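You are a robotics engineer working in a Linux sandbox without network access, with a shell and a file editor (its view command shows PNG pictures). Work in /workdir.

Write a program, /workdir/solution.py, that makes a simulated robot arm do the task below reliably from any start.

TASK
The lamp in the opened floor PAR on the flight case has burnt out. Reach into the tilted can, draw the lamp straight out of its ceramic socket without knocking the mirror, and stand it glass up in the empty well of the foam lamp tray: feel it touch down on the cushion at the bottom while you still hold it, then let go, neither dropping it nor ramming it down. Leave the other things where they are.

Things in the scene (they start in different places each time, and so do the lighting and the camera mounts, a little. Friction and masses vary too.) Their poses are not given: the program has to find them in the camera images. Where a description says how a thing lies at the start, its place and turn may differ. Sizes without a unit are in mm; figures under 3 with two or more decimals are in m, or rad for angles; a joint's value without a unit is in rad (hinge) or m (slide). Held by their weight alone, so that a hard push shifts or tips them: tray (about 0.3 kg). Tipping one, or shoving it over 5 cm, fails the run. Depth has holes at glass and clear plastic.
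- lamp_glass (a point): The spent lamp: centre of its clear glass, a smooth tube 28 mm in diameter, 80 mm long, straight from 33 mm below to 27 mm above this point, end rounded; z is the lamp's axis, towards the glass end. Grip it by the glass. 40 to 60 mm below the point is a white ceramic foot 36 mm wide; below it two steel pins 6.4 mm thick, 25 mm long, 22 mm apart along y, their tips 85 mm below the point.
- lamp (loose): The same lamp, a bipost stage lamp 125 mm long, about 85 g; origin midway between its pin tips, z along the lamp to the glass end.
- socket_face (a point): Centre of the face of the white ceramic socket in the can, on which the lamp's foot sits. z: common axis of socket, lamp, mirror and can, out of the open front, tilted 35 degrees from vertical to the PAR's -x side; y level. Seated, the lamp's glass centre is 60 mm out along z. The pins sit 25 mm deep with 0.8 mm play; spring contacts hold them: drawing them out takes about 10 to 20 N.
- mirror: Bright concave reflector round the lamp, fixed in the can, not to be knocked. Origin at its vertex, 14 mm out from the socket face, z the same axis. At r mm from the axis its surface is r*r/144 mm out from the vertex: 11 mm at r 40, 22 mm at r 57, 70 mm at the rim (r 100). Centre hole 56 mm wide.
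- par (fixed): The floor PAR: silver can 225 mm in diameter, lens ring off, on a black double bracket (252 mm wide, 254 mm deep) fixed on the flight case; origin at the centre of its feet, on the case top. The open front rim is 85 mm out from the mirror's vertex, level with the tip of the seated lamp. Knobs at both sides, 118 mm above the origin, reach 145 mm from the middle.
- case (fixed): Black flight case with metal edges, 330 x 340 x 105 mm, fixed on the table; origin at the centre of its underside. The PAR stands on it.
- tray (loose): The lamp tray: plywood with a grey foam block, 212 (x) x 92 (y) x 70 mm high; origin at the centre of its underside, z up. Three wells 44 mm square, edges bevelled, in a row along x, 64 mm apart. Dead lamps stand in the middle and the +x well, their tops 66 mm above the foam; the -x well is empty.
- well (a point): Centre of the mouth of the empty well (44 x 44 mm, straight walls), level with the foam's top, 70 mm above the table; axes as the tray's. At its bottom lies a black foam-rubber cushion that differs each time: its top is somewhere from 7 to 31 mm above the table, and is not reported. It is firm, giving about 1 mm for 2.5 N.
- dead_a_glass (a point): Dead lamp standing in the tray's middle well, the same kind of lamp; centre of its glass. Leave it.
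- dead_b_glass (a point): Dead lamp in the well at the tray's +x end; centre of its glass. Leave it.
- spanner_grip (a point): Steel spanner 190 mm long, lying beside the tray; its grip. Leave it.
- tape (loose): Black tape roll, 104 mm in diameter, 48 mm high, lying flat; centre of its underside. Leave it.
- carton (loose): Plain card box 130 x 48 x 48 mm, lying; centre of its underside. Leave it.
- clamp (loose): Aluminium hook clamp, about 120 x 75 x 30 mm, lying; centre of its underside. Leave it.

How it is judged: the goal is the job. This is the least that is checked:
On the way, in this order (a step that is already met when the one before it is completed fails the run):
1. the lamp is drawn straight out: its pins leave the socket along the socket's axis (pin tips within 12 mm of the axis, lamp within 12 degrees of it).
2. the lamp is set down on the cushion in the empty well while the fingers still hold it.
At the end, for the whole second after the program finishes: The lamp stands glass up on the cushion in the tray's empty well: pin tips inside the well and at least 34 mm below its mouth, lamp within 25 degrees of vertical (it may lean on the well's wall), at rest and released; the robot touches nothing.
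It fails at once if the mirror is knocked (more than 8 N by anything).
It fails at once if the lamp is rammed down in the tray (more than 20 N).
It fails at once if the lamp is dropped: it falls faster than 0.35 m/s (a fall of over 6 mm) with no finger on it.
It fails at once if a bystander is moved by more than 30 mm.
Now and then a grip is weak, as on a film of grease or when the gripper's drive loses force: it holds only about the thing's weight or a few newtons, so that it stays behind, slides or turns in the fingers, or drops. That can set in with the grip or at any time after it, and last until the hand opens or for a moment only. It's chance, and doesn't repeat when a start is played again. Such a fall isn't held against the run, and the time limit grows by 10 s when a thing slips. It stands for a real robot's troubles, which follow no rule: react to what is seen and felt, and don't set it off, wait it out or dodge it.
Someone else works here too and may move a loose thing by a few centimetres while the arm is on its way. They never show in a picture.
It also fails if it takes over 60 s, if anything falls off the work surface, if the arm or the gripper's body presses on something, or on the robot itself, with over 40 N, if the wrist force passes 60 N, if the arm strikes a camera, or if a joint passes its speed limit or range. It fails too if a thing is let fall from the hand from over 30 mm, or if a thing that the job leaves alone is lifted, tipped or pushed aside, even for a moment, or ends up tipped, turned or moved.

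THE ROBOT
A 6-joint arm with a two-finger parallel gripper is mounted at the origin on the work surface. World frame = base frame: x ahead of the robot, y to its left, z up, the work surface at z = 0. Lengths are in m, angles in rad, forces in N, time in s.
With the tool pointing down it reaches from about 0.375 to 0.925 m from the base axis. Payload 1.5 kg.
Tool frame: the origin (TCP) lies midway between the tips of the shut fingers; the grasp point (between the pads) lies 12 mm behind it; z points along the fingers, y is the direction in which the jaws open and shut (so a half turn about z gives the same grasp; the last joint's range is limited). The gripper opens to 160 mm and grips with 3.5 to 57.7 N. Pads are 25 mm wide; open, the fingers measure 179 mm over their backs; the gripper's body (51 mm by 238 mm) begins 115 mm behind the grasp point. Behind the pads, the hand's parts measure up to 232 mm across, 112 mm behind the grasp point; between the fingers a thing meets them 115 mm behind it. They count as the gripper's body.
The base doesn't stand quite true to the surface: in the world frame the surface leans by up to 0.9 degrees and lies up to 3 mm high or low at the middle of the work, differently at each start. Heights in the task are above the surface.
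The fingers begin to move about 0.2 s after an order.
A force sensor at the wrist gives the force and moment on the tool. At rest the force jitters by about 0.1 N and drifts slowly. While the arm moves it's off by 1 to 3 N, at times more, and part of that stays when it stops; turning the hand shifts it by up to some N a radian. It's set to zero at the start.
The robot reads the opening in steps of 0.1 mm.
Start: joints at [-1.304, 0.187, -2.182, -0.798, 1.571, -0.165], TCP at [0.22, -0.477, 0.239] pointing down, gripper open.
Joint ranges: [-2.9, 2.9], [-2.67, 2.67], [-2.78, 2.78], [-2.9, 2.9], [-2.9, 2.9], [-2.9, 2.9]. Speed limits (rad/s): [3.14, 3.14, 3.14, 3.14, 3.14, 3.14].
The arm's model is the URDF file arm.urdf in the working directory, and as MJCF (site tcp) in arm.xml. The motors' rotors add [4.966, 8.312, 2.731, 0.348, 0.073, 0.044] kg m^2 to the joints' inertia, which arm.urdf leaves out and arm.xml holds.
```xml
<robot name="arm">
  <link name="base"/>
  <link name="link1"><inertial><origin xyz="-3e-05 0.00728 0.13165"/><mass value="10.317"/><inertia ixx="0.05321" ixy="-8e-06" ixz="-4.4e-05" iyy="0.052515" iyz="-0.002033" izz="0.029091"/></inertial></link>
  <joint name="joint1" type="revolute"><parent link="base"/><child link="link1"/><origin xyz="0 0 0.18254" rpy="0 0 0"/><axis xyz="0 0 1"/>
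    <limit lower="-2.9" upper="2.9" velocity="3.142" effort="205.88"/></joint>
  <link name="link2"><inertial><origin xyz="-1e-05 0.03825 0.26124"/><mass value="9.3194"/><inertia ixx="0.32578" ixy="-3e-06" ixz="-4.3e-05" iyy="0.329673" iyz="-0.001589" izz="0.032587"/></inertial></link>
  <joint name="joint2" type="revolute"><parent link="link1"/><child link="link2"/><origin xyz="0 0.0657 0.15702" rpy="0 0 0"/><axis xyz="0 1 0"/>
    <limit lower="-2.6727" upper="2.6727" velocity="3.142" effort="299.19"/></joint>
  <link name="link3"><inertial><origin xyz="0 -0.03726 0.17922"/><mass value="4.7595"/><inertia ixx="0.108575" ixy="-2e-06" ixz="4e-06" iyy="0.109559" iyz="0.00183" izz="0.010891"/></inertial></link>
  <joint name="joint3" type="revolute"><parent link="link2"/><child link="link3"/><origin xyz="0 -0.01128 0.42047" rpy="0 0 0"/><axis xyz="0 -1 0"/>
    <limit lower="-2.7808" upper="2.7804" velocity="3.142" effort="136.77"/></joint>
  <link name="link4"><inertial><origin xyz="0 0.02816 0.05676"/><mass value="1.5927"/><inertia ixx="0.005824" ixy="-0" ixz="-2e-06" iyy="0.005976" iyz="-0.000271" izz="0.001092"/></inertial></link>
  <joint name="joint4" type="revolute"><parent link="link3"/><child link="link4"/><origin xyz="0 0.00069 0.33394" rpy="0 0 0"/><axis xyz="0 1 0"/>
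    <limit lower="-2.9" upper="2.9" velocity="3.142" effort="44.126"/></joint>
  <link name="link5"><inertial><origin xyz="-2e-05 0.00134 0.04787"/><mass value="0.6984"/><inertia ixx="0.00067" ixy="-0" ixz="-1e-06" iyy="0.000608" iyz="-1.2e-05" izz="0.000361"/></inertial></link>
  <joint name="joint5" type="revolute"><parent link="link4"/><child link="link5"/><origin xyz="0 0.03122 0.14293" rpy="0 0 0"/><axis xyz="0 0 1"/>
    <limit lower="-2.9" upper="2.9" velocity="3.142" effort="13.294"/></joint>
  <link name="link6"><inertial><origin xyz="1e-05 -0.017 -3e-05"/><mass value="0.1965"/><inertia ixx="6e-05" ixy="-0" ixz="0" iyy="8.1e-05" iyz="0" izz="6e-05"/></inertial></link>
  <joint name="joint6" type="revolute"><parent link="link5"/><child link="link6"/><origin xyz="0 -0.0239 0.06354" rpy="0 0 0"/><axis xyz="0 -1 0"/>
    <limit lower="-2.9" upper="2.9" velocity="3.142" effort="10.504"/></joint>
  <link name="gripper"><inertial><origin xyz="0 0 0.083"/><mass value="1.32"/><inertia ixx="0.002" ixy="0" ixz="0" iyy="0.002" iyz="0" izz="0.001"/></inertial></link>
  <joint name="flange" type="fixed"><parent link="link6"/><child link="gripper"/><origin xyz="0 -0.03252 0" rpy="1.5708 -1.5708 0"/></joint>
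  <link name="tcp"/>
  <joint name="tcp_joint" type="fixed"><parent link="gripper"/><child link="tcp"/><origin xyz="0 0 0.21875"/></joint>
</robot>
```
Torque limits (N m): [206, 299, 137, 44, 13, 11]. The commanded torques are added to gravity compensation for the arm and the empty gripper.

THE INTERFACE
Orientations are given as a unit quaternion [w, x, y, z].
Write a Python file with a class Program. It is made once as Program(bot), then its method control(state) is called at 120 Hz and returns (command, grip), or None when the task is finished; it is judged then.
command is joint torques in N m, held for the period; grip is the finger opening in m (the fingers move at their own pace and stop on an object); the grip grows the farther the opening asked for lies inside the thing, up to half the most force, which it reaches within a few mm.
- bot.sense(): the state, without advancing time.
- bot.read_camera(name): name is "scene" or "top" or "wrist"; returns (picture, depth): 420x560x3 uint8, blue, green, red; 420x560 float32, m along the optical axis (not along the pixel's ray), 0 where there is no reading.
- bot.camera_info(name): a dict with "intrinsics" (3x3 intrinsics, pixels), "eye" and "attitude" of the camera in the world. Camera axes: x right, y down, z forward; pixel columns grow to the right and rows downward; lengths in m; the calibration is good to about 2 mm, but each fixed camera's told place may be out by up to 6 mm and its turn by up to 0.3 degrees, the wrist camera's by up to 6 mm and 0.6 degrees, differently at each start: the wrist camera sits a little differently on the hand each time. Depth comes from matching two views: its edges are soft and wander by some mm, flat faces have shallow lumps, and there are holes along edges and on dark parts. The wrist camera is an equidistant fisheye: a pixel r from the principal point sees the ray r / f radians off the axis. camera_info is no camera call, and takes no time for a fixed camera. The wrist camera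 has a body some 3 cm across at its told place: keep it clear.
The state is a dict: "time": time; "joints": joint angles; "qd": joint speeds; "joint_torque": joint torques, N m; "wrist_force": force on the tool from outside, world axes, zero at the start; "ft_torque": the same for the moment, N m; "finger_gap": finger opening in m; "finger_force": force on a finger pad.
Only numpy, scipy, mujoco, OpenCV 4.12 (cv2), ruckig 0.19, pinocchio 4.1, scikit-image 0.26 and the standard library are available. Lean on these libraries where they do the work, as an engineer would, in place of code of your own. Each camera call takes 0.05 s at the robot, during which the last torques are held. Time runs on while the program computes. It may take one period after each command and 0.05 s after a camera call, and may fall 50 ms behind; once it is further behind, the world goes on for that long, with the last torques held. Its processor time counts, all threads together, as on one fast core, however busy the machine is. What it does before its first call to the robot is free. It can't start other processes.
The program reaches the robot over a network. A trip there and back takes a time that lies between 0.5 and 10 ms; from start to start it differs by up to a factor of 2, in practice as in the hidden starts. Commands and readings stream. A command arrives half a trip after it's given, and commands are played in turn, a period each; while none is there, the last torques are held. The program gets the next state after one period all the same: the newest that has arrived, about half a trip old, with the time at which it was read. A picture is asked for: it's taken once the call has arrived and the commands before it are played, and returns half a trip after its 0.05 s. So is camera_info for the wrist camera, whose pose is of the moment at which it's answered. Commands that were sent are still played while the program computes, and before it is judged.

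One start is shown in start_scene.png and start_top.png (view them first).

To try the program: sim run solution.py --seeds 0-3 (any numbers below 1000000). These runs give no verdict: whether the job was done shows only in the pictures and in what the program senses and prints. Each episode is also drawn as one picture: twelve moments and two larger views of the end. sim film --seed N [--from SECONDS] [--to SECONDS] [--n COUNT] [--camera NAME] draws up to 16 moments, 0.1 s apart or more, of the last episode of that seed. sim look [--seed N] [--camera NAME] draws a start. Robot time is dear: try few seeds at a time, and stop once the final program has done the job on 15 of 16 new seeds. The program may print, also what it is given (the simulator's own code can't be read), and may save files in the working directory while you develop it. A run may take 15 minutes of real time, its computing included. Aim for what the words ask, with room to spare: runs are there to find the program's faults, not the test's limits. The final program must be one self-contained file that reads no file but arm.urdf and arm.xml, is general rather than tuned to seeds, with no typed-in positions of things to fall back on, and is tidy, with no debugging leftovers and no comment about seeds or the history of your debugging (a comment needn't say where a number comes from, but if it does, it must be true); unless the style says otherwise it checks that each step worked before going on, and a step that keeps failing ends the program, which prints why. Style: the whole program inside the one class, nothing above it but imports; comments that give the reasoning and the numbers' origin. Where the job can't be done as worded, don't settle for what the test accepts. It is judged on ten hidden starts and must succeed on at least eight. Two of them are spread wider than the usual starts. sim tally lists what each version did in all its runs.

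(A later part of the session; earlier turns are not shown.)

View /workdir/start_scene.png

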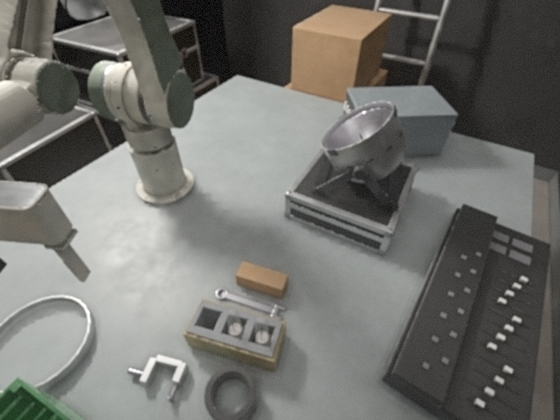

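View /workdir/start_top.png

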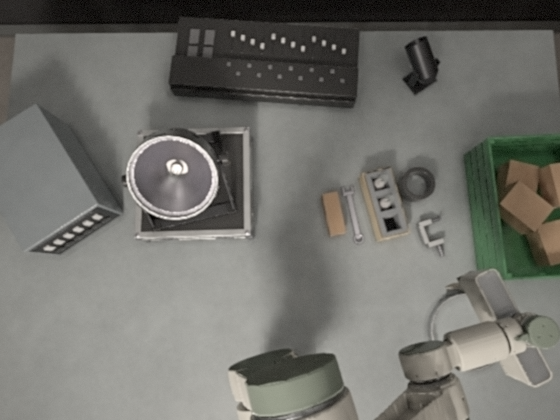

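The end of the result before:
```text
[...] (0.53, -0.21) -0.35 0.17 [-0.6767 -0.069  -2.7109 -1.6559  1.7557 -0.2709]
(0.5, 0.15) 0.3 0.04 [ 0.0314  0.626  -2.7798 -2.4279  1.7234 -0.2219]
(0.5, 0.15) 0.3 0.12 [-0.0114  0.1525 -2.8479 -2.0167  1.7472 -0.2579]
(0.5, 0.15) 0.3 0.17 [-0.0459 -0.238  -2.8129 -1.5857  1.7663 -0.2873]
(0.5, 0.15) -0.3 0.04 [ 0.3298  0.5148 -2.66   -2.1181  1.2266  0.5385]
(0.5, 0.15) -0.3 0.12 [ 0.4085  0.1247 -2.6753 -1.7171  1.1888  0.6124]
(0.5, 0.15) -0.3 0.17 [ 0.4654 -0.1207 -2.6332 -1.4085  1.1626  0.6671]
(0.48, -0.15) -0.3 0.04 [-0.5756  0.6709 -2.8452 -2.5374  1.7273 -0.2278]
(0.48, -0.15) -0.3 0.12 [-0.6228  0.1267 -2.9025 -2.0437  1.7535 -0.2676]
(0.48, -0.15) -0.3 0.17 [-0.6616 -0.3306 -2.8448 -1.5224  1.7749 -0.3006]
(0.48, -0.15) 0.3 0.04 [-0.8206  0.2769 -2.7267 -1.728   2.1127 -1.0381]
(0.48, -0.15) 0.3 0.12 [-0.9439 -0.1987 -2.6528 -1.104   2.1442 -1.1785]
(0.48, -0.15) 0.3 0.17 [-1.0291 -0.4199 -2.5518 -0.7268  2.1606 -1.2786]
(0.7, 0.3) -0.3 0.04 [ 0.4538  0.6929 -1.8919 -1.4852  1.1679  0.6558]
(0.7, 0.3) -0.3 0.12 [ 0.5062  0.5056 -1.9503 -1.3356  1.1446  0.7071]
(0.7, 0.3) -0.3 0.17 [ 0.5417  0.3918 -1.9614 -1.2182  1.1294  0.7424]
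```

```bash
cd /workdir; cat > solution.py <<'E'
from types import SimpleNamespace

import cv2
import mujoco
import numpy as np
from scipy.optimize import least_squares
from scipy.spatial.transform import Rotation
from skimage.feature import peak_local_max


class Program:
    DT = 1 / 120
    TILT = np.radians(35)
    MIRROR_CURVE = 0.144
    SEATED = 0.060 - 0.014
    PIN_TIPS = 0.085
    PAD_CENTRE = 0.012
    FOAM_TOP = 0.070
    WELL_PITCH = 0.064
    GRIP_AT = 0.003
    OPEN = 0.060
    SHUT = 0.015
    BANDWIDTH = 22.0
    FRICTION = 0.8 * np.array([3.0, 3.9, 1.9, 0.62, 0.18, 0.13])
    VISCOUS = 0.8 * np.array([2.7, 0.5, 0.58, 0.3, 0.1, 0.14])

    class Failed(Exception):
        pass

    def __init__(self, bot):
        self.model = mujoco.MjModel.from_xml_path("arm.xml")
        self.model.opt.gravity[:] = 0
        self.data = mujoco.MjData(self.model)
        cv2.setNumThreads(1)
        self.bot = bot
        self.state = bot.sense()
        self.q = self.state["joints"].copy()
        self.last_q, self.last_qd = self.q.copy(), np.zeros(6)
        self.integral = np.zeros(6)
        self.in_contact = False
        self.push = np.zeros(3)
        self.force = np.zeros(3)
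        self.grip = self.OPEN
        self.rays = {}
        self.mount = np.zeros(6)
        self.task = self.job()

    def control(self, state):
        self.state = state
        self.force += 0.3 * (state["wrist_force"] - self.force)
        try:
            next(self.task)
        except StopIteration:
            return None
        except self.Failed as reason:
            print(f"Stopped: {reason}.")
            return None
        return self.torques(), self.grip

    def job(self):
        yield from self.wait(0.05)
        view = yield from self.look("top")
        self.table = self.fit_table(view)
        yield from self.find_mirror(view)
        yield from self.find_tray(view, np.array([0.55, 0.0]), (0.45, 0.8))
        yield from self.inspect_par()
        a = self.axis
        R = self.grasp_R
        p = self.vertex + (self.SEATED + self.GRIP_AT) * a + self.PAD_CENTRE * R[:, 2]
        yield from self.move([(p - 0.06 * R[:, 2], R)], 0.2)
        yield from self.move([(p, R)], 0.1)
        yield from self.wait(0.15)
        yield from self.look("wrist")
        zero = self.force.copy()
        self.in_contact = True
        self.grip = self.SHUT
        yield from self.wait(0.7)
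        yield from self.look("wrist")
        for i in range(200):
            self.q = self.ik(p + a * 0.025 * i * self.DT, R, self.q)
            self.push += 0.3 * (a * np.clip((zero - self.force) @ a, 0, 25) * 0.85 - self.push)
            yield
        self.push = np.zeros(3)
        self.in_contact = False
        yield from self.wait(0.15)
        yield from self.look("wrist")
        tips = R.T @ (self.vertex + (self.SEATED - self.PIN_TIPS) * a - p)
        up = R.T @ a
        def pose(h):
            Rw = self.frame(self.tray[2], 0)
            Rw = Rotation.align_vectors([[0, 0, 1]], [Rw @ up])[0].as_matrix() @ Rw
            return self.on_tray(-self.WELL_PITCH, h) - Rw @ tips, Rw
        out = p + 0.12 * a
        hp, Rw = pose(0.38)
        yield from self.move([(out, R), (np.r_[out[:2], hp[2]], Rw), (hp, Rw), pose(0.165)], 0.5)
        for h in (0.085, 0.06):
            yield from self.wait(0.15)
            view = yield from self.look("wrist")
            self.table = self.fit_table(view)
            yield from self.find_tray(view, self.tray[:2], (0.22, 0.22))
            yield from self.move([pose(h)], 0.15)
        yield from self.wait(0.15)
        zero = self.force.copy()
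        for h in np.arange(0.06, 0.003, -0.02 * self.DT):
            self.q = self.ik(*pose(h), self.q)
            yield
            if (self.force - zero)[2] > 4:
                break
        print("touch", h)
        yield from self.move([pose(h + 0.0015)], 0.1)
        yield from self.wait(0.15)
        yield from self.look("wrist")
        self.grip = 0.05
        yield from self.wait(0.7)
        yield from self.move([pose(h + 0.1)], 0.2)
        yield from self.wait(0.15)
        yield from self.look("wrist")

    def inspect_par(self):
        glass = self.vertex + self.SEATED * self.axis
        for tilt in self.TILT - np.radians([0, 7, 14, 21, 28, 35]):
            R = self.frame(self.par_yaw, tilt)
            path = [self.ik(glass + s * self.axis, R, self.posture(glass)) for s in (0, 0.06, 0.12)]
            if max(abs(q[2]) for q in path) < 2.55:
                break
        print("tilt", tilt)
        stand = glass - 0.125 * R[:, 2]
        p0, R0 = self.fk(self.q)
        rolled = R @ self.turn([0, 0, np.pi / 2])
        high = self.vertex[2] + 0.19
        yield from self.move([(np.r_[p0[:2], high], R0), (np.r_[stand[:2], high], rolled), (stand, rolled)], 0.8)
        yield from self.wait(0.15)
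        views = [(yield from self.look("wrist"))]
        yield from self.move([(stand, R)], 0.5)
        yield from self.wait(0.15)
        views.append((yield from self.look("wrist")))
        yield from self.refine_mirror(views)
        self.grasp_R = self.frame(self.par_yaw, tilt)

    # ---------------------------------------------------------------- seeing

    def look(self, name):
        _, depth = self.bot.read_camera(name)
        info = self.bot.camera_info(name)
        K, eye = info["intrinsics"], info["eye"]
        R = Rotation.from_quat(info["attitude"], scalar_first=True).as_matrix()
        fisheye = name == "wrist"
        if name not in self.rays:
            v, u = np.indices(depth.shape)
            xy = np.stack([u - K[0, 2], v - K[1, 2]], -1) / K[0, 0]
            if fisheye:
                angle = np.linalg.norm(xy, axis=-1, keepdims=True) + 1e-9
                xy *= np.tan(angle) / angle
            self.rays[name] = np.dstack([xy, np.ones(depth.shape)])
        hand = self.fk(self.state["joints"])[1]
        if fisheye:
            eye, R = eye + hand @ self.mount[:3], self.turn(hand @ self.mount[3:]) @ R
        rays = (self.rays[name].reshape(-1, 3) @ R.T).reshape(*depth.shape, 3)
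        view = SimpleNamespace(K=K, eye=eye, R=R, fisheye=fisheye, hand=hand, rays=rays,
                               valid=depth > 0, points=eye + rays * depth[..., None])
        yield
        return view

    @staticmethod
    def project(view, points):
        c = (points - view.eye) @ view.R
        r = np.hypot(c[..., 0], c[..., 1]) + 1e-9
        scale = view.K[0, 0] * (np.arctan2(r, c[..., 2]) / r if view.fisheye else 1 / c[..., 2])
        u = np.rint(c[..., 0] * scale + view.K[0, 2]).astype(int)
        v = np.rint(c[..., 1] * scale + view.K[1, 2]).astype(int)
        row, col = np.clip(v, 0, view.valid.shape[0] - 1), np.clip(u, 0, view.valid.shape[1] - 1)
        return (row, col), (row == v) & (col == u)

    def fit_table(self, view):
        points = view.points[::5, ::5][view.valid[::5, ::5]]
        points = points[np.hypot(points[:, 0], points[:, 1]) < 1]
        basis = np.c_[points[:, :2], np.ones(len(points))]
        plane = np.zeros(3)
        for band in (0.025, 0.012, 0.006, 0.004):
            near = abs(basis @ plane - points[:, 2]) < band
            plane = np.linalg.lstsq(basis[near], points[near, 2])[0]
        return plane

    def height(self, points):
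        return points[..., 2] - points[..., :2] @ self.table[:2] - self.table[2]

    def above(self, xy, height):
        return np.concatenate([xy, (xy @ self.table[:2] + self.table[2] + height)[..., None]], -1)

    def on_tray(self, x, height):
        return self.above(self.tray[:2] + x * np.array([np.cos(self.tray[2]), np.sin(self.tray[2])]), height)

    def frame(self, yaw, tilt):
        lean = self.turn([self.table[1], -self.table[0], 0])
        return lean @ self.turn([0, 0, yaw]) @ self.turn([0, -tilt, 0]) @ np.diag([1.0, -1, -1])

    def off_mirror(self, points, vertex, axis):
        offset = points - vertex
        z = offset @ axis
        r2 = np.maximum(np.einsum("ij,ij->i", offset, offset) - z * z, 0)
        return (z - r2 / self.MIRROR_CURVE) / np.sqrt(1 + 4 * r2 / self.MIRROR_CURVE ** 2), np.sqrt(r2)

    def find_mirror(self, view):
        points = view.points[view.valid & (abs(self.height(view.points) - 0.29) < 0.13)]
        cell = 0.005
        cells = np.floor((points[:, :2] + 1) / cell).astype(int)
        tall = np.zeros((400, 400), np.uint8)
        tall[tuple(np.clip(cells, 0, 399).T)] = 1
        yield
        tall = cv2.morphologyEx(tall, cv2.MORPH_CLOSE, np.ones((11, 11)))
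        room = cv2.distanceTransform(tall, cv2.DIST_L2, 5) * cell
        best = 0
        for peak in peak_local_max(room, min_distance=12, threshold_abs=0.05, num_peaks=6):
            yield
            xy = (peak + 0.5) * cell - 1
            patch = points[np.linalg.norm(points[:, :2] - xy, axis=1) < 0.09][::5]
            slope = np.linalg.lstsq(np.c_[patch[:, :2] - xy, np.ones(len(patch))], patch[:, 2])[0]
            fit = least_squares(lambda x: self.off_mirror(patch, x[:3], -self.frame(x[3], self.TILT)[:, 2])[0],
                                [*xy, slope[2] - 0.03, np.arctan2(slope[1], slope[0])],
                                loss="cauchy", f_scale=0.003, max_nfev=20)
            share = np.mean(abs(fit.fun) < 0.004)
            print("mirror", share, fit.x)
            if share > best:
                best, self.vertex, self.par_yaw = share, fit.x[:3], fit.x[3]
        if best < 0.5:
            raise self.Failed("no mirror in the top camera's picture")
        self.axis = -self.frame(self.par_yaw, self.TILT)[:, 2]

    def refine_mirror(self, views):
        def mount(x):
            return np.r_[x[5:7], 0, x[7:9], 0]

        def misfit(x, view, points):
            m = mount(x)
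            points = (points - view.eye) @ self.turn(view.hand @ m[3:]).T + view.eye + view.hand @ m[:3]
            return self.off_mirror(points, x[:3], -self.frame(x[3], x[4])[:, 2])

        def residuals(x):
            priors = 0.004 * np.r_[(x[4] - self.TILT) / 0.004, x[7:9] / 0.005]
            return np.concatenate([misfit(x, v, p)[0] for v, p in zip(views, patches)] + [priors])

        x = np.r_[self.vertex, self.par_yaw, self.TILT, np.zeros(4)]
        for band in (0.02, 0.005):
            patches = []
            for view in views:
                points = view.points[::4, ::4][view.valid[::4, ::4]]
                gap, r = misfit(x, view, points)
                patches.append(points[(abs(gap) < band) & (r > 0.036) & (r < 0.094)])
            yield
            fit = least_squares(residuals, x, loss="cauchy", f_scale=0.003, x_scale="jac", max_nfev=6)
            x = fit.x
            yield from self.wait(0.03)
        print("refined", x, np.std(fit.fun), len(fit.fun))
        self.vertex, self.par_yaw, self.mount = x[:3], x[3], mount(x)
        self.axis = -self.frame(x[3], x[4])[:, 2]

    def on_foam(self, xy, pose):
        c, s = np.cos(pose[2]), np.sin(pose[2])
        local = abs((xy - pose[:2]) @ np.array([[c, -s], [s, c]]))
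        x, y = local[..., 0], local[..., 1]
        outline = np.minimum(0.106 - x, 0.046 - y)
        wells = np.maximum(np.minimum(x, abs(x - self.WELL_PITCH)), y) - 0.022
        return np.minimum(outline, wells)

    def foam_map(self, view, centre, half, cell):
        xy = centre + np.stack(np.meshgrid(*(np.arange(-h, h + cell / 2, cell) for h in half), indexing="ij"), -1)
        pixel, seen = self.project(view, self.above(xy, self.FOAM_TOP))
        rise = self.height(view.points[pixel]) - self.FOAM_TOP
        label = np.where(rise < -0.008, -1, rise < 0.010) * (seen & view.valid[pixel])
        return xy, label.astype(np.float32)

    def find_tray(self, view, centre, half):
        cell = 0.005
        xy, label = self.foam_map(view, centre, half, cell)
        stencil = np.stack(np.mgrid[-27:28, -27:28], -1) * cell
        best = -np.inf
        for yaw in np.radians(np.arange(0, 180, 6)):
            inside = self.on_foam(stencil, np.array([0, 0, yaw]))
            template = np.float32(np.clip(inside / 0.005, -1, 1) * (inside > -0.015))
            score = cv2.filter2D(label, -1, template / abs(template).sum(), borderType=cv2.BORDER_CONSTANT)
            if score.max() > best:
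                best, pose = score.max(), np.r_[xy.reshape(-1, 2)[score.argmax()], yaw]
            yield
        xy, label = self.foam_map(view, pose[:2], (0.13, 0.13), 0.0015)
        edge = (abs(self.on_foam(xy, pose)) < 0.009) & (label != 0)
        xy, label = xy[edge], label[edge]
        yield
        fit = least_squares(lambda x: np.tanh(self.on_foam(xy, x) / 0.002) - label, pose,
                                  x_scale=[1, 1, 10], max_nfev=10)
        self.tray = fit.x
        yield
        holes = [self.glass_share(view, self.on_tray(x, 0.1)) for x in (-self.WELL_PITCH, 0, self.WELL_PITCH)]
        if holes[0] > holes[2]:
            self.tray[2] -= np.pi
        print("tray", best, self.tray, holes, np.std(fit.fun), self.on_tray(-self.WELL_PITCH, 0.07))

    def glass_share(self, view, centre):
        cube = np.stack(np.mgrid[-2:3, -2:3, -2:3], -1) * 0.003
        pixel, seen = self.project(view, centre + cube)
        return np.mean(seen & ~view.valid[pixel])

    # ---------------------------------------------------------------- moving

    @staticmethod
    def turn(rotvec):
        return cv2.Rodrigues(np.array(rotvec, float))[0]

    @staticmethod
    def posture(p):
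        return np.array([np.arctan2(p[1], p[0]), 0.2, -2.0, -0.8, np.pi / 2, 0])

    def fk(self, q):
        self.data.qpos[:] = q
        mujoco.mj_kinematics(self.model, self.data)
        return self.data.site_xpos[0].copy(), self.data.site_xmat[0].reshape(3, 3).copy()

    def jacobian(self):
        J = np.zeros((6, 6))
        mujoco.mj_comPos(self.model, self.data)
        mujoco.mj_jacSite(self.model, self.data, J[:3], J[3:], 0)
        return J

    def ik(self, p, R, q):
        for _ in range(40):
            p0, R0 = self.fk(q)
            error = np.r_[p - p0, cv2.Rodrigues(R @ R0.T)[0].ravel()]
            if error @ error < 1e-14:
                break
            J = self.jacobian()
            step = J.T @ np.linalg.solve(J @ J.T + 1e-8 * np.eye(6), error)
            q = q + step * min(1, 0.4 / abs(step).max())
        return q

    def wait(self, seconds):
        for _ in range(round(seconds / self.DT)):
            yield

    def move(self, poses, speed):
        p0, R0 = self.fk(self.q)
        legs, end, last = [], 0, 0
        for (pa, Ra), (pb, Rb) in zip([(p0, R0)] + poses, poses):
            shift, spin = pb - pa, Rotation.from_matrix(Rb @ Ra.T).as_rotvec()
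            length, angle = np.linalg.norm(shift), np.linalg.norm(spin)
            span = max(1.875 * length / speed, np.sqrt(5.77 * length / 1.5),
                       1.875 * angle / 1.8, np.sqrt(5.77 * angle / 5), 0.2)
            start = end - 0.5 * min(span, last)
            legs.append((start, span, shift, spin))
            end, last = start + span, span
        for t in np.arange(self.DT, end + self.DT, self.DT):
            p, R = p0, R0
            for start, span, shift, spin in legs:
                s = min(max((t - start) / span, 0), 1)
                s = s ** 3 * (10 - 15 * s + 6 * s * s)
                p, R = p + s * shift, self.turn(s * spin) @ R
            self.q = self.ik(p, R, self.q)
            yield

    def torques(self):
        qd = (self.q - self.last_q) / self.DT
        qdd = np.clip((qd - self.last_qd) / self.DT, -12, 12)
        error, rate = self.last_q - self.state["joints"], self.last_qd - self.state["qd"]
        self.last_q, self.last_qd = self.q.copy(), qd
        if not self.in_contact:
            self.integral = np.clip(self.integral + 4 * error * self.DT, -0.02, 0.02)
        wanted = qdd + self.BANDWIDTH ** 2 * (error + self.integral) + 1.6 * self.BANDWIDTH * rate
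        self.data.qpos[:], self.data.qvel[:] = self.state["joints"], qd
        mujoco.mj_forward(self.model, self.data)
        tau = np.zeros(6)
        mujoco.mj_mulM(self.model, self.data, tau, wanted)
        return (tau + self.data.qfrc_bias + self.FRICTION * np.tanh(qd / 0.01) + self.VISCOUS * qd
                + self.jacobian()[:3].T @ self.push)
E
cat > dev/hook.py <<'E'


import pickle
np.set_printoptions(precision=4, suppress=True, linewidth=170, legacy='1.25')
Base = Program
class Spy:
    def __init__(s, bot, o): s.b = bot; s.o = o
    def sense(s): return s.b.sense()
    def read_camera(s, n):
        s.last = s.b.read_camera(n); return s.last
    def camera_info(s, n):
        i = s.b.camera_info(n); s.o.shots.append((n, *s.last, i, s.o.state, s.o.mount.copy())); return i
class Program(Base):
    def __init__(s, bot):
        s.shots = []; s.log = []
        super().__init__(Spy(bot, s))
    def control(s, st):
        try:
            r = super().control(st)
        except Exception:
            import traceback; print(traceback.format_exc()); r = None
        s.log.append((st, s.q.copy(), s.grip, s.in_contact))
        if r is None:
            k = int(s.shots[0][3]['eye'][0] * 1e7) % 100000
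            pickle.dump((s.log, s.shots, {a: getattr(s, a, None) for a in ('vertex', 'axis', 'table', 'tray', 'par_yaw')}), open(f'r_{k}.pkl', 'wb')); print('log', k, st['time'])
        return r
E
cat > dev/run.sh <<'E'
cd /workdir; cat solution.py dev/hook.py $2 > dev/dbg.py; sim run dev/dbg.py --seeds $1; mv r_*.pkl dev/ 2>/dev/null
E
sh dev/run.sh 2-3
```

```text
seed 2: ran (20.72 s)
  peaks (forces smoothed over 0.04 s; joint_speed as a share of its limit): {'wrist_N': 7.01, 'joint_speed': 1.05}
  printed:
    mirror 0.8266832917705735 [ 0.6307  0.2113  0.2185 -0.0936]
    mirror 0.2756598240469208 [0.5513 0.7151 0.1904 1.5323]
    tray 0.7528438 [ 0.5196 -0.3396 -0.3088] [1.0, 1.0, 0.04] 0.7058752243322614 [ 0.4586 -0.3202  0.0665]
    tilt 0.6108652381980153
    refined [ 0.6246  0.2061  0.2168 -0.1458  0.6178  0.0035 -0.0009  0.0021 -0.0021] 0.0009785137606934337 2698
    tray 0.7832582 [ 0.513  -0.3435 -0.3163] [1.0, 1.0, 0.128] 0.4787469010064711 [ 0.4522 -0.3236  0.0646]
    tray 0.7523973 [ 0.513  -0.3436 -0.3187] [1.0, 1.0, 0.624] 0.47880013058498777 [ 0.4523 -0.3236  0.0648]
    touch 0.021999999999999437
    log 23050 19.425
seed 3: ran (19.78 s, 0.05 s of it while the program computed)
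  peaks (forces smoothed over 0.04 s; joint_speed as a share of its limit): {'wrist_N': 7.57, 'joint_speed': 0.83}
  printed:
    mirror 0.24884080370942813 [0.6152 0.6771 0.1896 0.2888]
    mirror 0.8048192771084337 [ 0.5357 -0.2127  0.219  -0.0724]
    tray 0.7685307 [ 0.5598  0.2151 -0.2369] [1.0, 1.0, 0.0] 0.6808694903254212 [0.4976 0.2301 0.0747]
    tilt 0.36651914291880916
    refined [ 0.5331 -0.2071  0.2158 -0.001   0.6115 -0.0008  0.0006  0.0008 -0.0017] 0.0009219893568233263 2509
    tray 0.80062187 [ 0.5604  0.2191 -0.2384] [1.0, 1.0, 0.008] 0.5130359638933909 [0.4983 0.2342 0.0716]
    tray 0.67087847 [ 0.5616  0.2186 -0.2413] [1.0, 1.0, 0.176] 0.5072622422121462 [0.4995 0.2339 0.0716]
    touch 0.022499999999999444
    log 92897 18.4333
seed 2 drawn, picture: /workdir/pics/film_8_2.png
seed 3 drawn, picture: /workdir/pics/film_8_3.png
2 run
```

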